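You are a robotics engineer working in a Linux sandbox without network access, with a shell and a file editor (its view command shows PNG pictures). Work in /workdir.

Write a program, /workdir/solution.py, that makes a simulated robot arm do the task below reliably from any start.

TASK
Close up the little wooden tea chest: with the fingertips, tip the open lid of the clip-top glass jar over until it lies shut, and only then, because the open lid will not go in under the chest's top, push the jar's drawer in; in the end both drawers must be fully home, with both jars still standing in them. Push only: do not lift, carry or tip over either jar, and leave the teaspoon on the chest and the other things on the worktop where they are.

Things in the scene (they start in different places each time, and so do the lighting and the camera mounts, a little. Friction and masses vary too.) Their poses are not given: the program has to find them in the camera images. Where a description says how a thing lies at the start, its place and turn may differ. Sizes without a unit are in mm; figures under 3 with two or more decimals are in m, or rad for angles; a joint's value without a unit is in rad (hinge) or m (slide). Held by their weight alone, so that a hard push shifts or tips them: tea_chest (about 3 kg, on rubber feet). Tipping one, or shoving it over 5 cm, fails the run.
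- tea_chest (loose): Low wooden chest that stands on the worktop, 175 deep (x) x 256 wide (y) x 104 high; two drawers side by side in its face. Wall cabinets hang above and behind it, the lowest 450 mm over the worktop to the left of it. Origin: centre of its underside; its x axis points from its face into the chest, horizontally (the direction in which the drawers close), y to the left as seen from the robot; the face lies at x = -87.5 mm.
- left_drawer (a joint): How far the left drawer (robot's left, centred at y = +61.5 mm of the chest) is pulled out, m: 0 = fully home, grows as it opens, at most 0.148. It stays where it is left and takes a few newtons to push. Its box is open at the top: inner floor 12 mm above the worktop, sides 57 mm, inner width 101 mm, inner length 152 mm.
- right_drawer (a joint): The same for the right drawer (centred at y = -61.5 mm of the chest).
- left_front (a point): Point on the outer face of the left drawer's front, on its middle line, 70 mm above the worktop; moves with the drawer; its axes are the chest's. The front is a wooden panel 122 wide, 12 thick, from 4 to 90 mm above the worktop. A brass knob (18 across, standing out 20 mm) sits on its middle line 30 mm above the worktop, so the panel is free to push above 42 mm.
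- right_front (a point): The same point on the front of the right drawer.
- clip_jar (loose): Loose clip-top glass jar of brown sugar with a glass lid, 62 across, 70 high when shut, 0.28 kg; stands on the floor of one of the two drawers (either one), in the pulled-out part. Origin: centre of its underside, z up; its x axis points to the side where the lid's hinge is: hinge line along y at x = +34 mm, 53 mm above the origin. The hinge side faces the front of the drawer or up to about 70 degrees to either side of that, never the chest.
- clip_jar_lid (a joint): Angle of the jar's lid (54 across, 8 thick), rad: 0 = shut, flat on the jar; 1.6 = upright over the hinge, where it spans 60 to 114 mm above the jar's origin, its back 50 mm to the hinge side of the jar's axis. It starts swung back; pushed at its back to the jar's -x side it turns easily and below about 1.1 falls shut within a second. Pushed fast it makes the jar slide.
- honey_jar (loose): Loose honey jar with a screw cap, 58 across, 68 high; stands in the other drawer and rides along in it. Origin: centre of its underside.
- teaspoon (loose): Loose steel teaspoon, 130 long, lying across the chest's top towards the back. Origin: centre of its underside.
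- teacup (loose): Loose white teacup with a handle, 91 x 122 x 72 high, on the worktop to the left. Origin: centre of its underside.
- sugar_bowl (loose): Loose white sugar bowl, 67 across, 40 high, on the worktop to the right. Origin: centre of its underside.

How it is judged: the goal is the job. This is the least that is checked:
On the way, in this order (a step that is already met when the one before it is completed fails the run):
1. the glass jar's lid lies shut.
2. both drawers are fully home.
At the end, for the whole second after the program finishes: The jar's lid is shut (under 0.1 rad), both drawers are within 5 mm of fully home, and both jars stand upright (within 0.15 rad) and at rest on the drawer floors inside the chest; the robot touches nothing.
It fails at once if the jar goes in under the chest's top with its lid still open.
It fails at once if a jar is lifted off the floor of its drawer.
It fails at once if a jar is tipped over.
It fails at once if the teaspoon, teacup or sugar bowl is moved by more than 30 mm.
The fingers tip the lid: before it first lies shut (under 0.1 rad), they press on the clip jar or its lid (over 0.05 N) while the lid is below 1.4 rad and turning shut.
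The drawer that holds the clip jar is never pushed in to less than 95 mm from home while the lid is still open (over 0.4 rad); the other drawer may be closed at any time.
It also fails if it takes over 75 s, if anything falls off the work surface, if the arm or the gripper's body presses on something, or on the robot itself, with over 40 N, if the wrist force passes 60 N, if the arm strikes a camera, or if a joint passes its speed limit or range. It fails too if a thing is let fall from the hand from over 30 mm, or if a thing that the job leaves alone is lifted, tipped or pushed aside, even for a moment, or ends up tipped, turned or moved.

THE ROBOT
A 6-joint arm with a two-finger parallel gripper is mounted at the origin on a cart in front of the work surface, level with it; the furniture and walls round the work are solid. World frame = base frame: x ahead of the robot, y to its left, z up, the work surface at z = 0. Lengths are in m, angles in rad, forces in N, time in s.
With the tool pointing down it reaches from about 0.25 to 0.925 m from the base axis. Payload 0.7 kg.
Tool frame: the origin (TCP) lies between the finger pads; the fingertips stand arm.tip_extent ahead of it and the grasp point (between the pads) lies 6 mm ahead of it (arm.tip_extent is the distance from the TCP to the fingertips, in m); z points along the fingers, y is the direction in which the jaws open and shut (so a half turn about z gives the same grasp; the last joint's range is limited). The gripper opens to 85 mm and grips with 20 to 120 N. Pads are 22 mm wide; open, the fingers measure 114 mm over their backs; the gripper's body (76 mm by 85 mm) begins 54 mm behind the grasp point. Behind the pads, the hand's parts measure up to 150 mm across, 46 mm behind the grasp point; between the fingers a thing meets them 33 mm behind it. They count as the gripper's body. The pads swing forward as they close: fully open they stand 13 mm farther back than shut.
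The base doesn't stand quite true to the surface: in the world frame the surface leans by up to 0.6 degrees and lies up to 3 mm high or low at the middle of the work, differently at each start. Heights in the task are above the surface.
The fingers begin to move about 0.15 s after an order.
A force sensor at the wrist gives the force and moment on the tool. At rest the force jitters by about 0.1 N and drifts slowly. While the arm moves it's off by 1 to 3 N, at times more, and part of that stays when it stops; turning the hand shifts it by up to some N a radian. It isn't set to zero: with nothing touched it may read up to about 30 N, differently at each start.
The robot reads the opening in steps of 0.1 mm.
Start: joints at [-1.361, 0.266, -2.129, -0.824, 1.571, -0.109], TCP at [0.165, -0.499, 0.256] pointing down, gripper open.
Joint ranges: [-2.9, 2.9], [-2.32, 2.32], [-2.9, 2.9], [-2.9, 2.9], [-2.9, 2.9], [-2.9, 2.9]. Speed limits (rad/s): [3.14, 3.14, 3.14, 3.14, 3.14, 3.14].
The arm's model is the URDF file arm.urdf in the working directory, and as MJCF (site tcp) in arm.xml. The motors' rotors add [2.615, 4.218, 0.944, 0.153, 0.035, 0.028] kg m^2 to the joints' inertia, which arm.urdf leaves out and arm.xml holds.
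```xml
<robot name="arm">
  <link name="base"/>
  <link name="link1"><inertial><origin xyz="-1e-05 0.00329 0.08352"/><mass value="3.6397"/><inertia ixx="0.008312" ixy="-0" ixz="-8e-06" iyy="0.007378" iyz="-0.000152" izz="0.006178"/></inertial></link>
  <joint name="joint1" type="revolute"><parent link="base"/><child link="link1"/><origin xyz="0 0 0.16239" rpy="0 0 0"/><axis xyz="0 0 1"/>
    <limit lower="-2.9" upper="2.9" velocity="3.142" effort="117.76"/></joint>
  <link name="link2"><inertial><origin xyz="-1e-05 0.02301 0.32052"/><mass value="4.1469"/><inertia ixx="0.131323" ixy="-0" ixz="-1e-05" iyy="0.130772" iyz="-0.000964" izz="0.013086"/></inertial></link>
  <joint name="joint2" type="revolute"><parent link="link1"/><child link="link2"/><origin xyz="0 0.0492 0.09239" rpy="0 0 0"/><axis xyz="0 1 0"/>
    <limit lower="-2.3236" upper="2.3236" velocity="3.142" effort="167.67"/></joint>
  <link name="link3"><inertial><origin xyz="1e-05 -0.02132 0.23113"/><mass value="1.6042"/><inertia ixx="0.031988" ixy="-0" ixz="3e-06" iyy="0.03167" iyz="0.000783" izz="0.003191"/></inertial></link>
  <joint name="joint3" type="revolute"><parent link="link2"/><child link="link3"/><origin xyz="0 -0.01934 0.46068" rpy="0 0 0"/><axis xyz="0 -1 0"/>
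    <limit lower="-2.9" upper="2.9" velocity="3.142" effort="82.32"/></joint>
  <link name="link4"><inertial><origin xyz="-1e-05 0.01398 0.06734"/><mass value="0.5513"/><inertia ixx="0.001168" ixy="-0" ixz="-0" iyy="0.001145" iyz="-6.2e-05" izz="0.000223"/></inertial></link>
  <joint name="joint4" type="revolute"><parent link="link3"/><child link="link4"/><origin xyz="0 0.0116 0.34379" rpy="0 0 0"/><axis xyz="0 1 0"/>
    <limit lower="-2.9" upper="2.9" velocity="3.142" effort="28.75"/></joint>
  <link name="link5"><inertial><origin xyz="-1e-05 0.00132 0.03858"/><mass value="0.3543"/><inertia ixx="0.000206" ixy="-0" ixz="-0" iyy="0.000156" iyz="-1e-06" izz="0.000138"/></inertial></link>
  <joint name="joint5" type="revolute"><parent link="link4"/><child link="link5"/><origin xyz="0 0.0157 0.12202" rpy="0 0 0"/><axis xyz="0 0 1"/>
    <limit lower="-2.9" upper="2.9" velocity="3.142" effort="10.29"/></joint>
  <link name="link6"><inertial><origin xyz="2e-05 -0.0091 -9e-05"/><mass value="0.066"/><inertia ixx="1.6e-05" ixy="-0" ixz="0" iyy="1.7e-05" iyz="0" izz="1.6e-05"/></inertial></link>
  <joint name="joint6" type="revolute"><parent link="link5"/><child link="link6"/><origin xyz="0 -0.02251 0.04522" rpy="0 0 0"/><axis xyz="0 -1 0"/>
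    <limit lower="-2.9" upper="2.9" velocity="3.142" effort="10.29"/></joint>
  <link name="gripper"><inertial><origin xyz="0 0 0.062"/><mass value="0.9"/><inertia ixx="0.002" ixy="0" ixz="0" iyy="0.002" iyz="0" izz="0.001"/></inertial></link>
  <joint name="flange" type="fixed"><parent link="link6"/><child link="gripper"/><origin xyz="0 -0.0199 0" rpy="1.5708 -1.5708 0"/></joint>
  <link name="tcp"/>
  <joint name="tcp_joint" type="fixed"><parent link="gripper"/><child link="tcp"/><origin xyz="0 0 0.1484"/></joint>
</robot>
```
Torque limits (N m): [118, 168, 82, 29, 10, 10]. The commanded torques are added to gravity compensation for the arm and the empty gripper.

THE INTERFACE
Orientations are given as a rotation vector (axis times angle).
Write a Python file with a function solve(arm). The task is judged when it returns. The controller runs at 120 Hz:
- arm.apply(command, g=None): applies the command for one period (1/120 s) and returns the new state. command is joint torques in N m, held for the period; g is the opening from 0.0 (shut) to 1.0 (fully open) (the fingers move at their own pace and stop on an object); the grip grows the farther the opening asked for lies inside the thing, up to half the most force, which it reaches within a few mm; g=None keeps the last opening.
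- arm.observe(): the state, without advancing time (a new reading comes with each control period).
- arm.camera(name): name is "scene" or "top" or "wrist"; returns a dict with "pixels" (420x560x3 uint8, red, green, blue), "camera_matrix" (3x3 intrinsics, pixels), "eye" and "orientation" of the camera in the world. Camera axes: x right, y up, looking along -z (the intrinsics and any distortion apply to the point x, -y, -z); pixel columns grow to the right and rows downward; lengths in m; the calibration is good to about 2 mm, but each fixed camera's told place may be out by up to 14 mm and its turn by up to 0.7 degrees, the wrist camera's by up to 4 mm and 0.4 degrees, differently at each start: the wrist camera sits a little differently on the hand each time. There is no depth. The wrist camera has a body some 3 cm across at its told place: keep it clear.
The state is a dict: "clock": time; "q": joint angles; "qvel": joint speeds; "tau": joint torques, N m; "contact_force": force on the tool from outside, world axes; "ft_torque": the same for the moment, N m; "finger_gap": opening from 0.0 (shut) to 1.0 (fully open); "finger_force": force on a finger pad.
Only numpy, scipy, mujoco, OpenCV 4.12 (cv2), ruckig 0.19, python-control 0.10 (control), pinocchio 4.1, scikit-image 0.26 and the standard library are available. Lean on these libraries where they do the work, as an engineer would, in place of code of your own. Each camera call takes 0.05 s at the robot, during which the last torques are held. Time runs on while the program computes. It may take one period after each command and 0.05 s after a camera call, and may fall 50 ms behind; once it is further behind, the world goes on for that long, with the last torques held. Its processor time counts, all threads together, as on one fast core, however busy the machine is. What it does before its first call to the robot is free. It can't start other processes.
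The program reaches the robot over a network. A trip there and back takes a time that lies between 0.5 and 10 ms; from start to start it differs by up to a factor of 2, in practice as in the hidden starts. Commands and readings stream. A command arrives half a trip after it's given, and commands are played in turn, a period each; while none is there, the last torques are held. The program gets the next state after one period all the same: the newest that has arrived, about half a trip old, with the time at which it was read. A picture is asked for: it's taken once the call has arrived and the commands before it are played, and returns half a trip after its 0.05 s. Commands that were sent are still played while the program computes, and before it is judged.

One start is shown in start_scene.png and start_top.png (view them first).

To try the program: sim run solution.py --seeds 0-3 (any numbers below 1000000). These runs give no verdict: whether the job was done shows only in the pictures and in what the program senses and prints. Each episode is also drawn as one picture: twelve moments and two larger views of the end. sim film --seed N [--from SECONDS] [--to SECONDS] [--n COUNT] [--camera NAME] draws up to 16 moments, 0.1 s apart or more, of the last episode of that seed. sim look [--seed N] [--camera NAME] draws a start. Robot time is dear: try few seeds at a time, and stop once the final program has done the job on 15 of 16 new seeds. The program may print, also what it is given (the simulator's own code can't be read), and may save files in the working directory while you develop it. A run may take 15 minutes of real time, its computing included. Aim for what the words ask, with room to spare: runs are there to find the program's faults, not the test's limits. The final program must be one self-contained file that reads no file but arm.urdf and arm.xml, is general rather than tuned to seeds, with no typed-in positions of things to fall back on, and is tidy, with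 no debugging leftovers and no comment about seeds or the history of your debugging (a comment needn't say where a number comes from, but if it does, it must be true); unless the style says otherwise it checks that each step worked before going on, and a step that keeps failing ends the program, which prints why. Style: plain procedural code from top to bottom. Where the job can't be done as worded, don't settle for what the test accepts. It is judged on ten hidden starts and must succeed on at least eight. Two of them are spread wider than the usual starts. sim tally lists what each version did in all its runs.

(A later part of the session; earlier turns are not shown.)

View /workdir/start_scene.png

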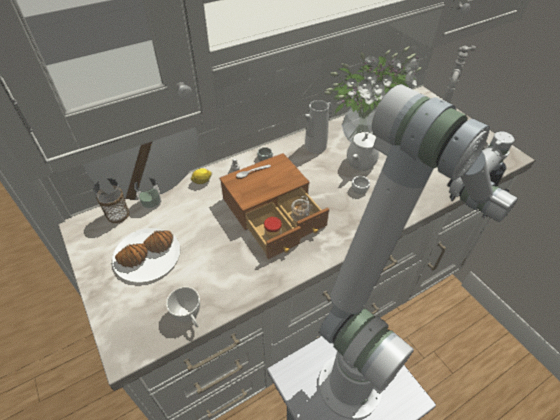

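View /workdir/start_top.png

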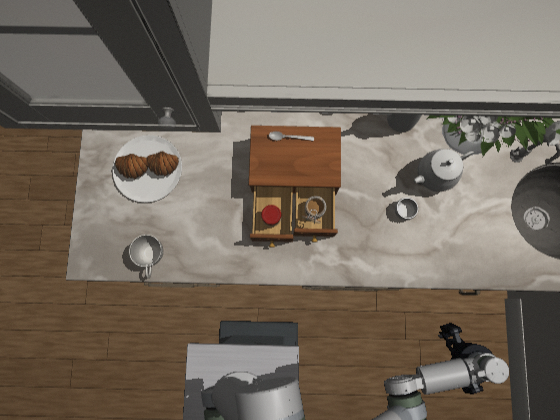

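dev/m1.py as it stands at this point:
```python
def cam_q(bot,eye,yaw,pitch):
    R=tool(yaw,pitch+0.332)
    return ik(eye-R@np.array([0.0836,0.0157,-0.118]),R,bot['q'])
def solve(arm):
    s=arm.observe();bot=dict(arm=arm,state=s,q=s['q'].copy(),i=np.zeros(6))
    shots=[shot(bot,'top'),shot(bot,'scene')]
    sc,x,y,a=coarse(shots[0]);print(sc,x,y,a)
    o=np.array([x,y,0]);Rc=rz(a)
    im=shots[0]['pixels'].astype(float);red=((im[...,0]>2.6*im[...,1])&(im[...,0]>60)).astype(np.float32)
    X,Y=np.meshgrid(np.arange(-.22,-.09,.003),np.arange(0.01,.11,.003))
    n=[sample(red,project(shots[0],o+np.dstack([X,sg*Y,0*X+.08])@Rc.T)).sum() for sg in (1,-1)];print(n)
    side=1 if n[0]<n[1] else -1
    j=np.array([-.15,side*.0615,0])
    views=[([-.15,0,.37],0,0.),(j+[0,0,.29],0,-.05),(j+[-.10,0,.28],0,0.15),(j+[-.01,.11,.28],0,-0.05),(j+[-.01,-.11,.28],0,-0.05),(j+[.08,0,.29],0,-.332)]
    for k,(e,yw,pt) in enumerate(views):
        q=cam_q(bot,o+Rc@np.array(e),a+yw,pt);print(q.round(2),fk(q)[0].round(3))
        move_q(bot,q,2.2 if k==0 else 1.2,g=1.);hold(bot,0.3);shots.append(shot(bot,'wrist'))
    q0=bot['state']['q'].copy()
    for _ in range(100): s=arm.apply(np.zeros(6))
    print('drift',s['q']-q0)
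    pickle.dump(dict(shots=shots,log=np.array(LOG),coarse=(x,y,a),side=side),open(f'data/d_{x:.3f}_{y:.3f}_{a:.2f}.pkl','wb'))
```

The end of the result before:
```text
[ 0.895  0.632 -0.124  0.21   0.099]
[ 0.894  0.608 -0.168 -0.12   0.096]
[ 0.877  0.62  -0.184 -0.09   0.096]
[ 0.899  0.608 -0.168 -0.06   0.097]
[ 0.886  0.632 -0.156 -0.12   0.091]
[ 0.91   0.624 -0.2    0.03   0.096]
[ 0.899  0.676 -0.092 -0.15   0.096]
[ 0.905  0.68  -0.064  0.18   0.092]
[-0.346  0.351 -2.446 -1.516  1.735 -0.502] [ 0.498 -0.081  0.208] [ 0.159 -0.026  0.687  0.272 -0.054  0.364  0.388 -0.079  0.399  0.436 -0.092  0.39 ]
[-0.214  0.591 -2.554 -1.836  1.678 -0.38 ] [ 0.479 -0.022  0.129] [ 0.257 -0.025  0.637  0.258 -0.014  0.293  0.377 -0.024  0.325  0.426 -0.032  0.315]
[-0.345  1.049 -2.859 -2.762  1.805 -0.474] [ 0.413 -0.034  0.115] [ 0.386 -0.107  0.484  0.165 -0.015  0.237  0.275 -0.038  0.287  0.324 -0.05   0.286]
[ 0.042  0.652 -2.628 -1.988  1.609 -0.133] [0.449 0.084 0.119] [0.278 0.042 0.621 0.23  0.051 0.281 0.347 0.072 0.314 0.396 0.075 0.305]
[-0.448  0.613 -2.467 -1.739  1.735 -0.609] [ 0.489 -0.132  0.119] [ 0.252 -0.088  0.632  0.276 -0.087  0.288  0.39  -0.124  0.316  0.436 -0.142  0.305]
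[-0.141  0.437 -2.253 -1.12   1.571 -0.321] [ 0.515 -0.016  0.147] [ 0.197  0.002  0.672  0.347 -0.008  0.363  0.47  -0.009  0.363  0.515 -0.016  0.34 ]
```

```bash
cd /workdir; python - <<'E'
s=open('dev/m1.py').read()
a=s.index("    views=");b=s.index("    for k,(e")
s=s[:a]+"    views=[([-.09,0,.38],0,-0.15),(j+[0.02,0,.29],0,-.2),(j+[-.05,0,.30],0,-0.25),(j+[.03,.10,.29],0,-0.25),(j+[.03,-.10,.29],0,-0.25),(j+[.10,0,.29],0,-.332)]\n"+s[b:]
s=s.replace("print(q.round(2),fk(q)[0].round(3))","print(q.round(2),fk(q)[0].round(3))\n        if q[2]<-2.72: continue")
open('dev/m1.py','w').write(s)
E
cat dev/base.py dev/m1.py > dev/p1.py; sim run dev/p1.py --seeds 2-3; ls data pics
```

```text
seed 2: ran (12.71 s, 0.08 s of it while the program computed)
  peaks (forces smoothed over 0.04 s; joint_speed as a share of its limit): {'wrist_N': 1.04, 'joint_speed': 0.31}
  printed:
    0.8818673 0.7120000000000003 -0.09599999999999964 -0.14999999999999958
    [np.float32(0.0), np.float32(271.5166)]
    [-0.21  0.37 -2.15 -1.13  1.58 -0.06] [ 0.565 -0.058  0.249]
    [-0.09  0.52 -2.31 -1.38  1.56  0.06] [0.528 0.01  0.162]
    [-0.08  0.38 -2.48 -1.37  1.56  0.07] [0.453 0.021 0.176]
    [ 0.1   0.52 -2.19 -1.22  1.55  0.25] [0.547 0.108 0.166]
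    [-0.28  0.48 -2.29 -1.28  1.58 -0.13] [ 0.517 -0.09   0.166]
    [-0.1   0.53 -2.03 -1.    1.57  0.05] [0.591 0.    0.172]
    drift [ 5.74334208e-07 -8.10084138e-07  3.83081527e-05 -2.08544366e-05
      8.31487151e-06  5.95485898e-05]
seed 3: ran (12.71 s, 0.08 s of it while the program computed)
  peaks (forces smoothed over 0.04 s; joint_speed as a share of its limit): {'wrist_N': 0.94, 'joint_speed': 0.23}
  printed:
    0.9077143 0.6480000000000002 -0.21199999999999974 0.030000000000000582
    [np.float32(261.99023), np.float32(0.0)]
    [-0.53  0.31 -2.23 -1.12  1.67 -0.55] [ 0.497 -0.201  0.249]
    [-0.67  0.5  -2.31 -1.34  1.66 -0.69] [ 0.452 -0.264  0.162]
    [-0.76  0.38 -2.45 -1.31  1.63 -0.79] [ 0.376 -0.266  0.176]
    [-0.48  0.44 -2.4  -1.34  1.61 -0.51] [ 0.453 -0.164  0.166]
    [-0.79  0.55 -2.1  -1.13  1.63 -0.82] [ 0.459 -0.364  0.166]
    [-0.57  0.52 -2.07 -1.02  1.57 -0.6 ] [ 0.516 -0.262  0.172]
    drift [ 8.90608965e-06  2.26707692e-05 -3.94567347e-05 -1.27336397e-05
      3.00289831e-06 -1.53077304e-05]
seed 2 drawn, picture: /workdir/pics/film_3_2.png
seed 3 drawn, picture: /workdir/pics/film_3_3.png
2 run
data:
d_0.648_-0.212_0.03.pkl
d_0.712_-0.096_-0.15.pkl

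pics:
film_3_2.png
film_3_3.png
look_1.png
look_2.png
look_3.png
look_4.png
look_5.png
look_6.png
look_7.png
look_8.png
look_9.png
```

```bash
cd /workdir; python - <<'E'
import pickle,glob,cv2,numpy as np
np.set_printoptions(precision=4,suppress=True,linewidth=200)
for k,f in enumerate(sorted(glob.glob('data/d_*'))):
    d=pickle.load(open(f,'rb'));ims=[s['pixels'][...,::-1] for s in d['shots'][2:]]
    cv2.imwrite(f'/tmp/z{k}.png',np.vstack([np.hstack(ims[:3]),np.hstack(ims[3:])]))
    L=d['log'];e=L[:,1:7]-L[:,7:13];print(abs(e).max(0),e[-1],L[-1,19:25],L[-30:,19:25].std(0))
E
```

View /tmp/z0.png

View /tmp/z1.png

View /workdir/pics/film_3_2.png

```text
[0.0056 0.0044 0.0066 0.0131 0.0238 0.0407] [-0.0001  0.     -0.0001 -0.0003  0.0003 -0.0017] [ 6.5234 -9.0325  4.2021  1.031  -0.4762  0.4774] [0.2272 0.3044 0.0914 0.0192 0.0041 0.0095]
[0.0053 0.0044 0.0091 0.0149 0.0205 0.0415] [-0.0001 -0.     -0.0003 -0.0006 -0.0002 -0.0014] [ 6.7365  9.9248  4.0148  0.9879 -0.478   0.4869] [0.2229 0.3691 0.0971 0.0224 0.0044 0.008 ]
```

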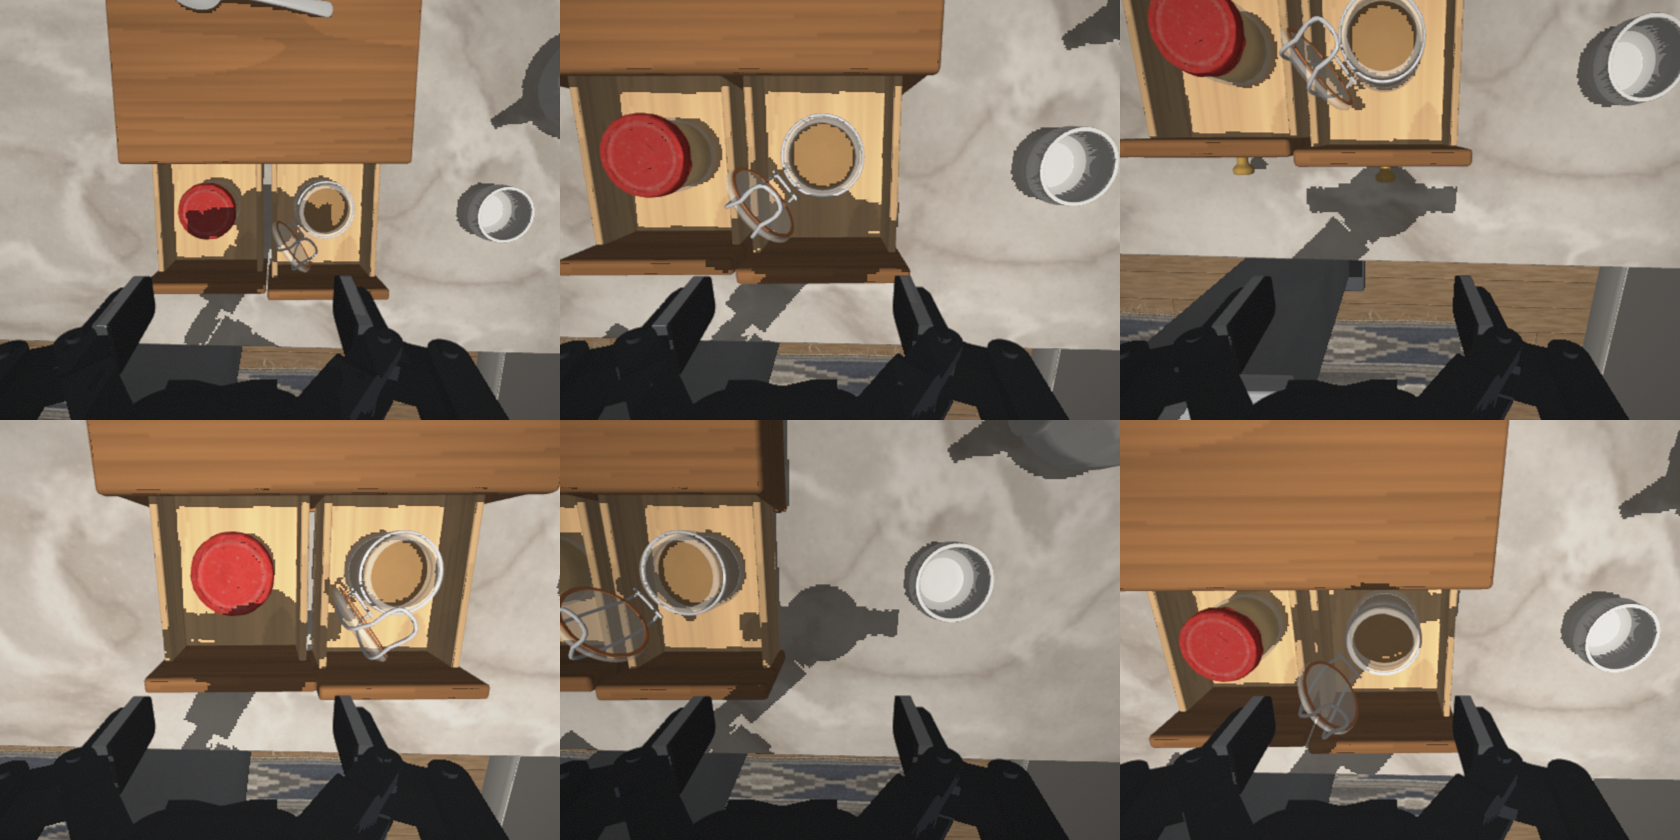

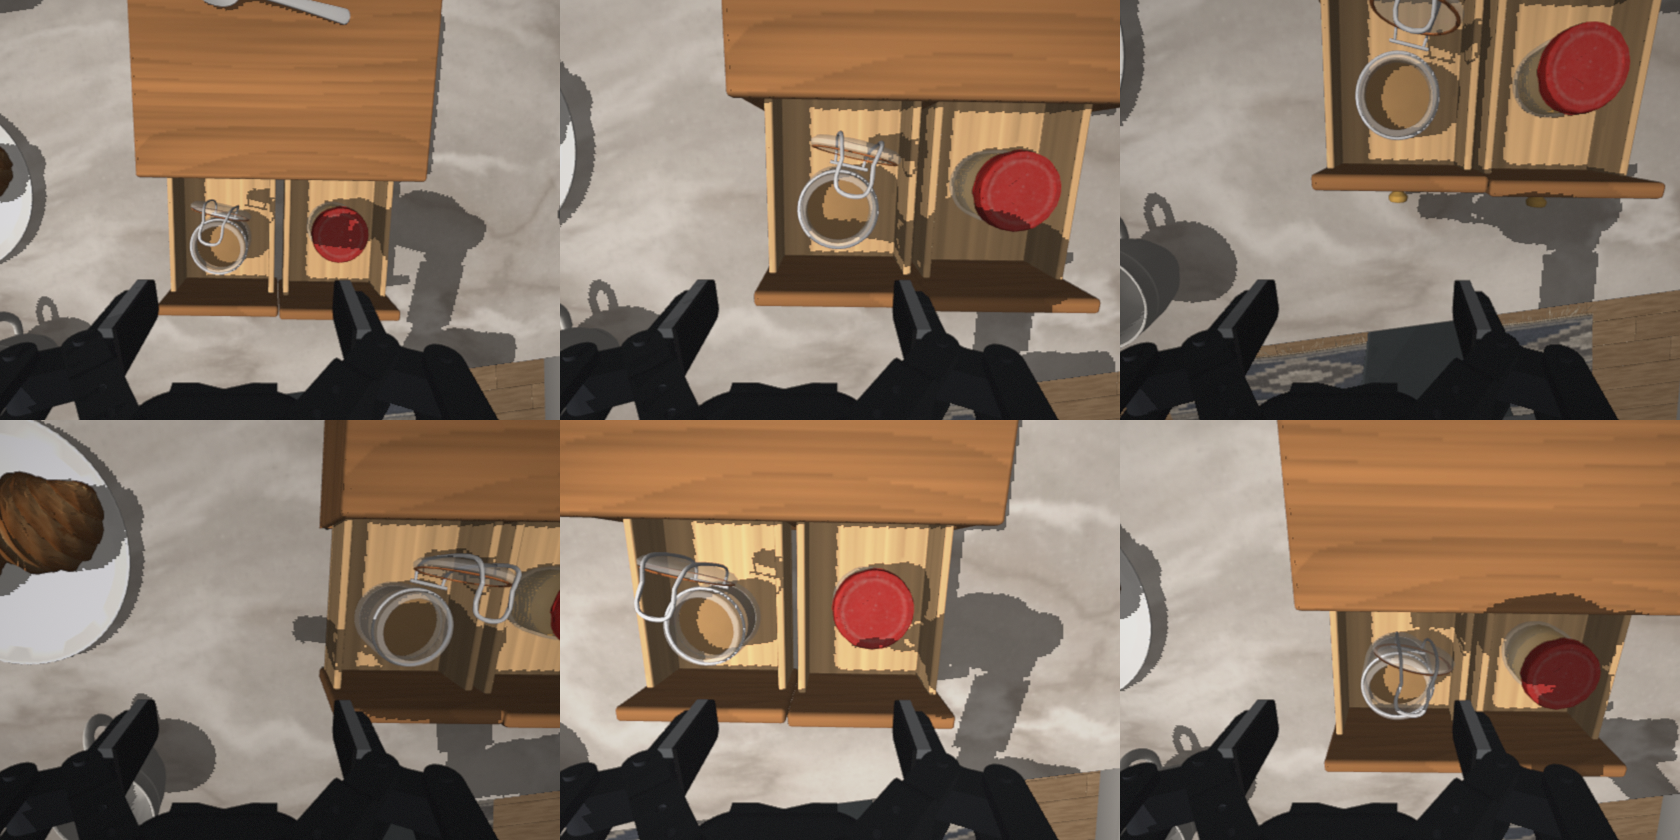

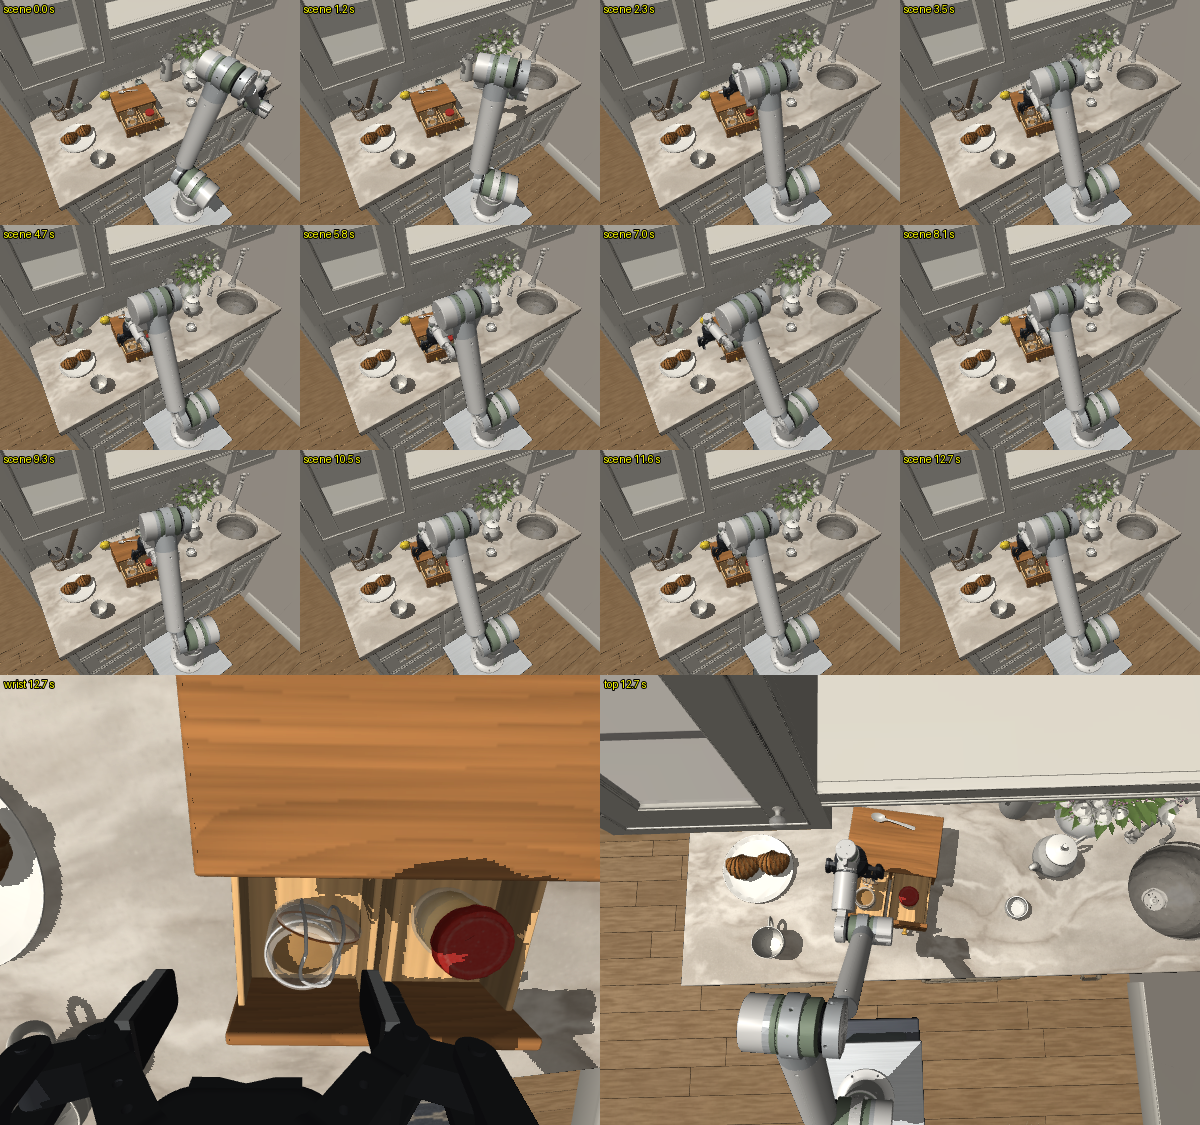

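```bash
cd /workdir; cat > dev/crop.py <<'E'
exec(open('dev/base.py').read())
import glob
def crops(d,S=4,half=70):
    x,y,a=d['coarse'];o=np.array([x,y,0]);j=o+rz(a)@np.array([-.15,d['side']*.0615,.09]);out=[]
    for s in d['shots'][2:]:
        u,v=project(s,j);out.append(cv2.resize(cv2.getRectSubPix(s['pixels'],(2*half,2*half),(u,v)),None,fx=S,fy=S,interpolation=cv2.INTER_CUBIC))
    return out
if __name__=='__main__':
  for k,f in enumerate(sorted(glob.glob('data/d_*'))):
    ims=crops(pickle.load(open(f,'rb')),3,95)
    cv2.imwrite(f'/tmp/z{k}.png',np.vstack([np.hstack(ims[:3]),np.hstack(ims[3:])])[...,::-1])
E
python dev/crop.py
python - <<'E'
import pickle,glob,numpy as np,cv2
np.set_printoptions(precision=3,suppress=True,linewidth=200)
exec(open('dev/base.py').read())
for f in sorted(glob.glob('data/d_*')):
    L=pickle.load(open(f,'rb'))['log'];q=L[:,7:13];v=L[:,13:19];tau=L[:,19:25];a=L[:,34:40]
    r=[]
    for i in range(len(L)):
        DATA.qpos[:]=q[i];DATA.qvel[:]=v[i];DATA.qacc[:]=a[i];mujoco.mj_inverse(MODEL,DATA);r.append(tau[i]-DATA.qfrc_inverse)
    r=np.array(r)
    for j in range(6):
        m=abs(v[:,j])>0.04
        if m.sum()>10:
            A=np.c_[np.sign(v[m,j]),v[m,j],np.ones(m.sum())];c=np.linalg.lstsq(A,r[m,j])[0];print(j,m.sum(),c,(r[m,j]-A@c).std())
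    print(np.diff(L[:,0]).max(),L[::100,25:28])
E
```

View /tmp/z0.png

View /tmp/z1.png

```text
0 774 [7.046 2.899 0.089] 0.5542217775000525
1 455 [ 9.437  6.97  -0.012] 0.5483870302635092
2 554 [ 4.327  2.367 -0.009] 0.13222989577650598
3 598 [1.06  0.334 0.001] 0.04475980940685438
4 284 [ 0.485  0.349 -0.002] 0.016789677226764492
5 671 [0.533 0.253 0.004] 0.026181228249674896
0.09170000000000002 [[ 2.638  0.117  0.404]
 [ 1.967  0.95   0.168]
 [ 2.759 -0.801  0.376]
 [ 2.114 -0.174  0.069]
 [ 2.045  0.193  0.281]
 [ 2.632  0.397  0.464]
 [ 2.718 -0.497  0.494]
 [ 0.714 -0.06  -0.135]
 [ 2.315 -0.059  0.279]
 [ 1.94   1.051  0.547]
 [ 2.449  0.381 -0.125]
 [ 1.979 -0.784  0.626]]
0 677 [ 6.926  3.54  -0.056] 0.5025847652653567
1 606 [ 9.562  6.037 -0.013] 0.5804385091268351
2 535 [4.647 1.124 0.125] 0.28209418979668865
3 618 [1.07  0.31  0.003] 0.056410539020127354
4 121 [0.475 0.429 0.   ] 0.018290464922151972
5 480 [ 0.535  0.249 -0.009] 0.02410680545901229
0.09160000000000001 [[-0.284 -1.95  -7.864]
 [-0.291 -2.722 -7.309]
 [ 0.294 -1.755 -8.   ]
 [-0.298 -1.935 -7.781]
 [-0.069 -1.878 -7.664]
 [-0.105 -1.918 -7.83 ]
 [-0.222 -1.617 -8.378]
 [-0.789 -2.055 -8.09 ]
 [-0.363 -1.909 -7.795]
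 [-1.185 -1.6   -8.062]
 [-0.244 -1.929 -8.066]
 [ 0.324 -1.959 -7.759]]
```

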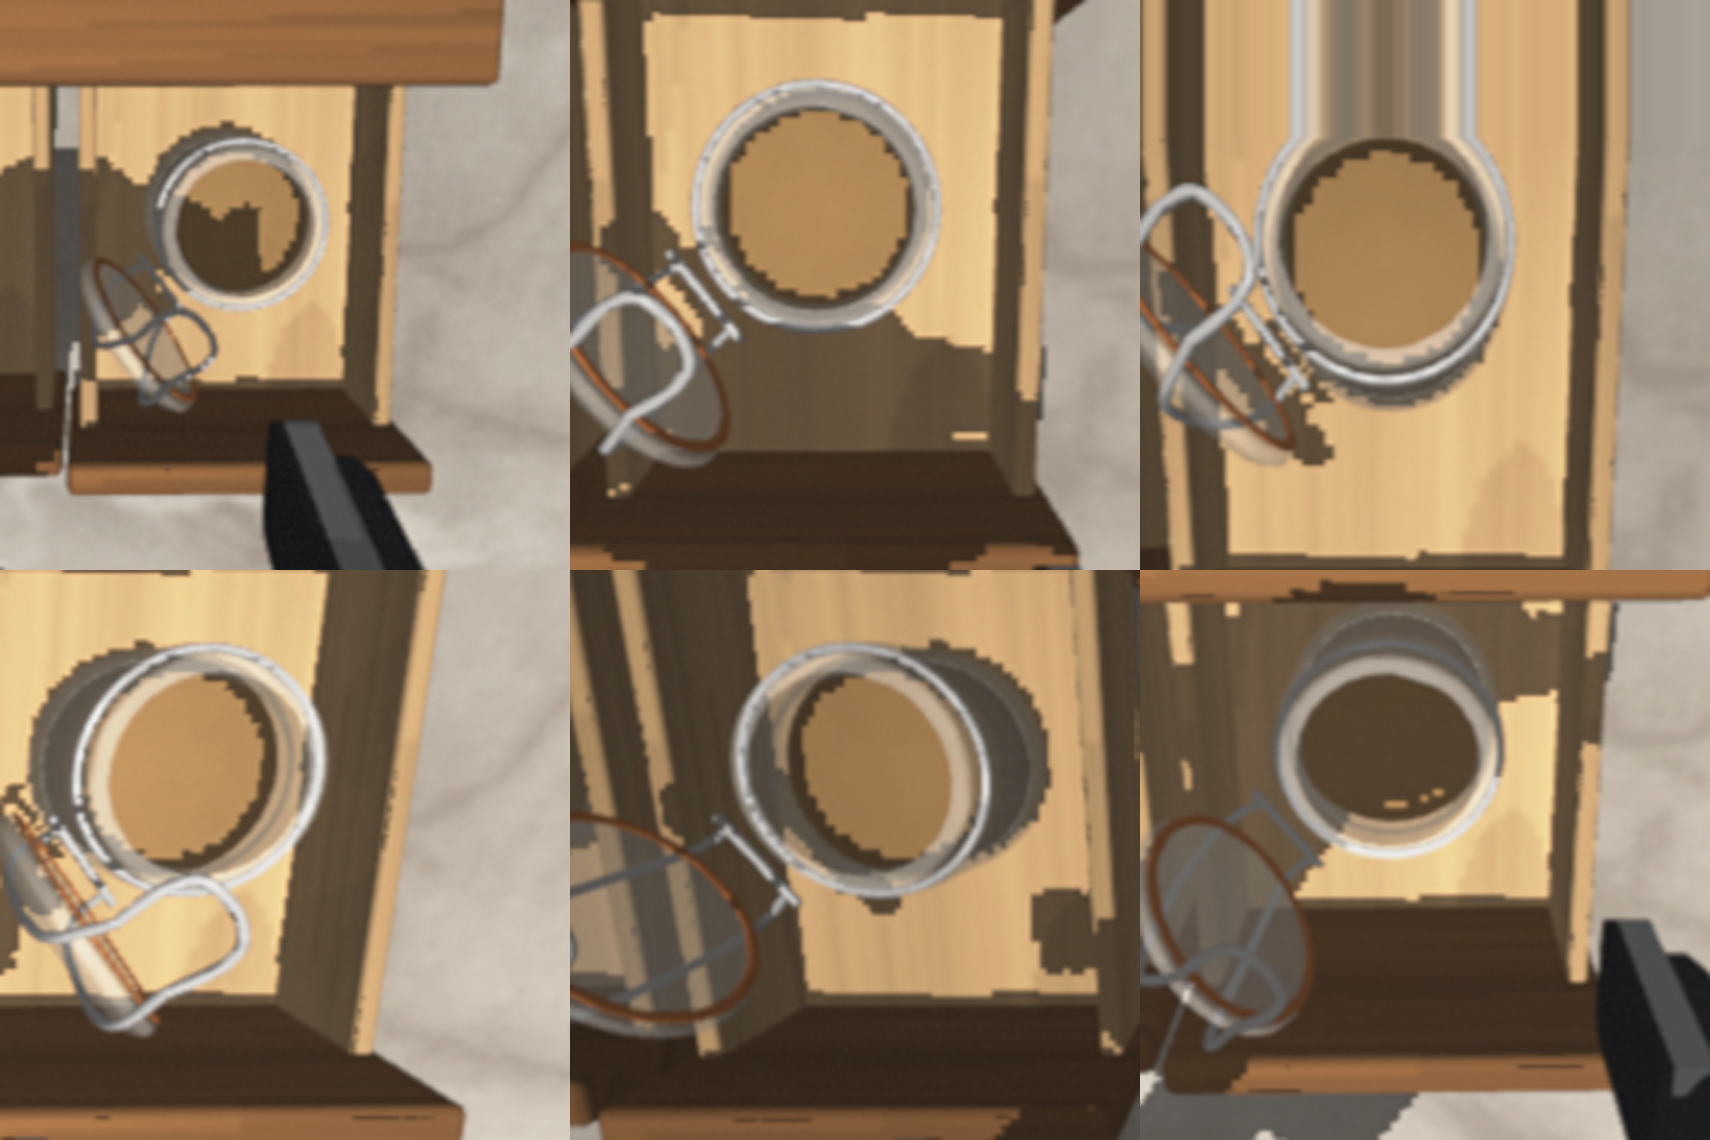

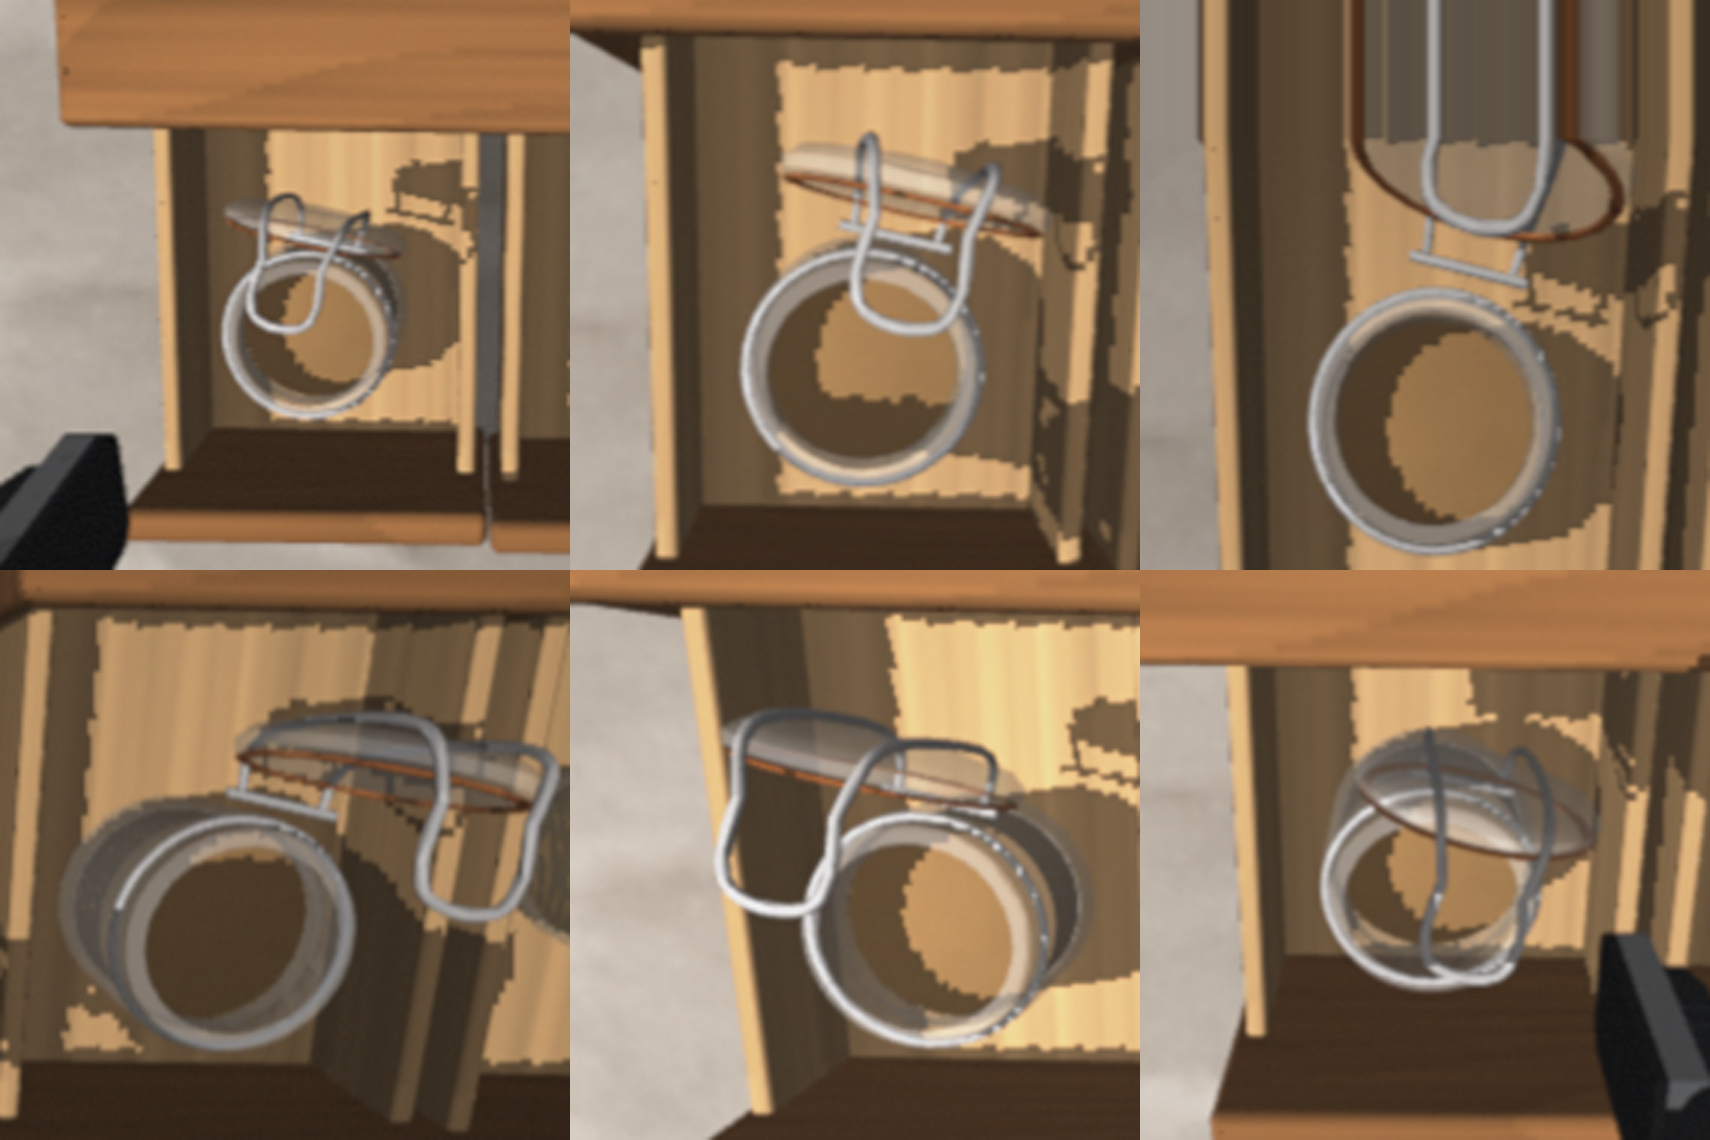

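```bash
cd /workdir; cat > dev/tri.py <<'E'
exec(open('dev/base.py').read())
import glob
from scipy.optimize import least_squares
np.set_printoptions(precision=4,suppress=True,linewidth=200)
fs=sorted(glob.glob('data/d_*'))
def tri(d,pts):
    x,y,a=d['coarse'];o=np.array([x,y,0]);j=o+rz(a)@np.array([-.15,d['side']*.0615,.09]);obs=[]
    for X,Y in pts:
        k=X//570+3*(Y//570);s=d['shots'][2+k];obs.append((s,project(s,j)-94.5+(np.array([X%570,Y%570])+.5)/3-.5))
    r=least_squares(lambda P:np.concatenate([project(s,P)-uv for s,uv in obs]),j);return r.x,abs(r.fun).max()
d=pickle.load(open(fs[1],'rb'))
P={n:tri(d,p) for n,p in dict(apex=[(290,330),(912,332),(1490,232),(475,915),(778,912),(1465,980)],h1=[(840,225),(1412,256),(228,792)],h2=[(950,247),(1526,283),(336,817)],
 ring=[(309,335),(863,366),(1434,421),(232,931),(926,930),(1430,890)],bend1=[(868,137),(430,728),(745,722),(1430,733)],bend2=[(995,168),(550,755),(875,755),(1522,752)]).items()}
c=P['ring'][0];h=(P['h1'][0]+P['h2'][0])/2-c;ph=np.arctan2(h[1],h[0]);print(ph,c)
for n in P:print(n,(P[n][0]-c)@rz(ph)+[0,0,c[2]],P[n][1])
d=pickle.load(open(fs[0],'rb'))
P={n:tri(d,p) for n,p in dict(h1=[(672,258),(55,822),(718,820),(1255,797)],h2=[(737,335),(1303,388),(112,902),(797,905),(1318,855)],ring=[(243,224),(817,204),(200,768),(860,770),(1390,750)],apex=[(208,325),(672,315),(1232,210),(228,900),(1272,970)]).items()}
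c=P['ring'][0];h=(P['h1'][0]+P['h2'][0])/2-c;ph=np.arctan2(h[1],h[0]);print(ph,c)
for n in P:print(n,(P[n][0]-c)@rz(ph)+[0,0,c[2]],P[n][1])
out=[]
for f in fs:
    d=pickle.load(open(f,'rb'))
    for i in (3,5,6):
        im=d['shots'][i]['pixels'];F=im.astype(np.float32)+3
        sat=1-F.min(2)/F.max(2);hue=(F[...,0]-F[...,1])/(F[...,0]-F[...,2]+8)
        out.append(np.vstack([im[:300],np.dstack([np.clip(255-sat*400,0,255)]*3)[:300],np.dstack([np.clip(hue*300,0,255)]*3)[:300]]).astype(np.uint8))
cv2.imwrite('/tmp/z.png',np.hstack([out[0],out[1],out[3],out[5]])[...,::-1])
E
python dev/tri.py
```

View /tmp/z.png

```text
-0.3878083945200805 [ 0.5496 -0.0114  0.0638]
apex [ 0.0211 -0.0025  0.1368] 3.210600149601703
h1 [0.0325 0.0134 0.0659] 0.45731117333156135
h2 [ 0.0332 -0.0134  0.0664] 0.8120690598715896
ring [0.     0.     0.0638] 0.8175903305644852
bend1 [0.0525 0.0124 0.1225] 18.01135113739562
bend2 [ 0.0526 -0.0095  0.1221] 19.200395116870737
2.284921881381755 [ 0.5162 -0.2683  0.0634]
h1 [ 0.0346 -0.0125  0.0655] 0.624411834891788
h2 [0.0354 0.0125 0.063 ] 2.1522956315383794
ring [0.     0.     0.0634] 0.831203209458323
apex [0.0274 0.     0.1358] 2.1139444883028773
/workdir/dev/tri.py:25: RuntimeWarning: divide by zero encountered in divide
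  sat=1-F.min(2)/F.max(2);hue=(F[...,0]-F[...,1])/(F[...,0]-F[...,2]+8)
/workdir/dev/tri.py:25: RuntimeWarning: invalid value encountered in divide
  sat=1-F.min(2)/F.max(2);hue=(F[...,0]-F[...,1])/(F[...,0]-F[...,2]+8)
```

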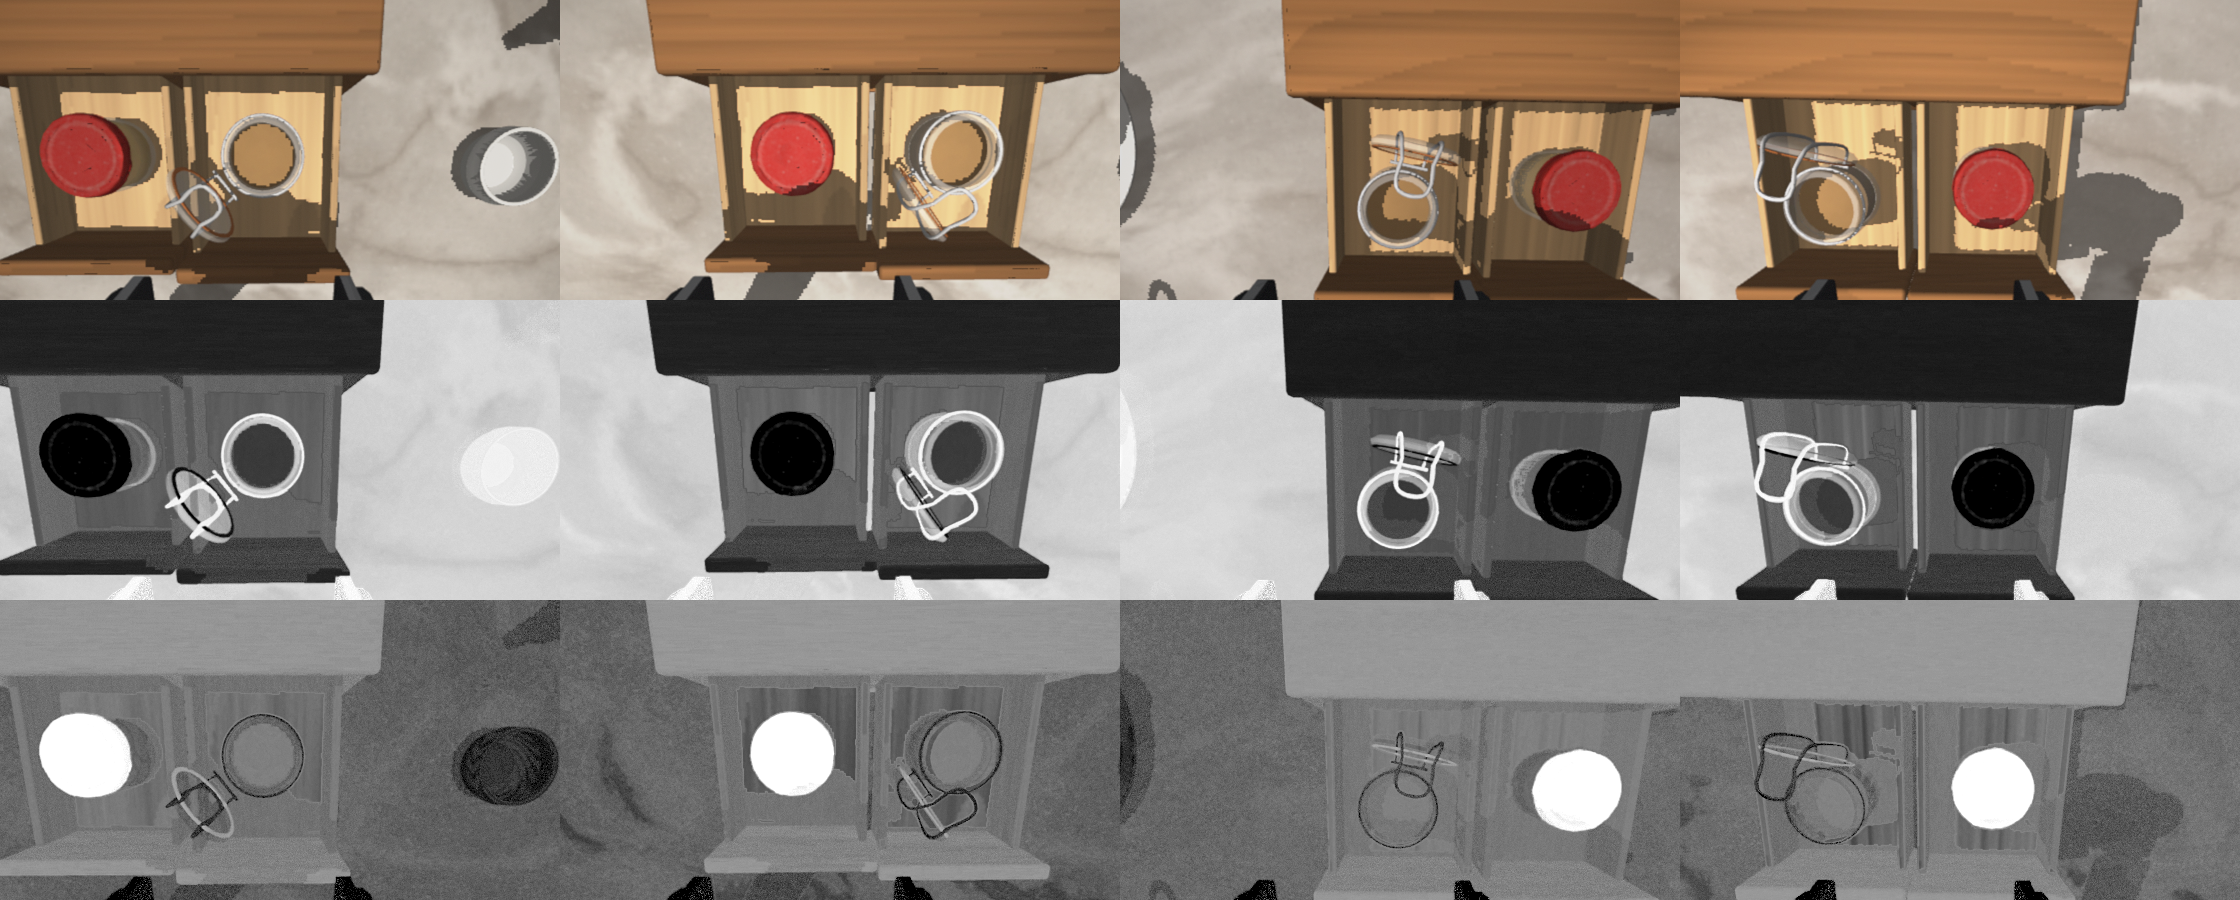

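```bash
cd /workdir; cat > dev/carve.py <<'E'
exec(open('dev/base.py').read())
import glob
fs=sorted(glob.glob('data/d_*'))
rows=[]
for f,ph,c in [(fs[1],-0.3878,[.5496,-.0114,.0525]),(fs[0],2.285,[.5162,-.2683,.052])]:
    d=pickle.load(open(f,'rb'))
    X,Y,Z=np.meshgrid(np.arange(-.04,.08,.0005),np.arange(-.04,.04,.0005),np.arange(0.03,.14,.0005),indexing='ij')
    P=(np.stack([X,Y,Z],-1)@rz(ph).T+[c[0],c[1],0.012]).reshape(X.shape[0],-1,3)
    P=P.reshape(-1,X.shape[2]*8,3);A=[];B=[]
    for s in d['shots'][2:]:
        F=s['pixels'].astype(np.float32)+2;sat=1-F.min(2)/np.maximum(F.max(2),1);uv=project(s,P)
        ins=(uv[...,0]>0)&(uv[...,0]<559)&(uv[...,1]>0)&(uv[...,1]<419)
        A.append(np.where(ins,sample(np.clip(1-sat/.3,0,1),uv),np.nan));B.append(np.where(ins,sample(np.clip(cv2.morphologyEx(sat,cv2.MORPH_TOPHAT,np.ones((7,7)))*5,0,1),uv),np.nan))
    A=np.nanmean(A,0).reshape(X.shape)**4;B=np.nanmean(B,0).reshape(X.shape)**2
    V=np.stack([A,A,np.maximum(A,B)],-1)
    a=V.max(1).transpose(1,0,2)[::-1];b=V.max(0).transpose(1,0,2)[::-1];e=V[:,:,:60].max(2)[:220]
    im=cv2.resize((np.hstack([a,b,e])*255).astype(np.uint8),None,fx=3,fy=3)
    im[::60,:,1]=128;im[:,::60,1]=128
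    rows.append(im)
cv2.imwrite('/tmp/z.png',np.vstack(rows))
E
python dev/carve.py 2>&1 | tail -3
```

View /tmp/z.png

```text
    return _nx.concatenate(arrs, 1, dtype=dtype, casting=casting)
           ~~~~~~~~~~~~~~~^^^^^^^^^^^^^^^^^^^^^^^^^^^^^^^^^^^^^^^
ValueError: all the input array dimensions except for the concatenation axis must match exactly, but along dimension 0, the array at index 0 has size 221 and the array at index 2 has size 220
```

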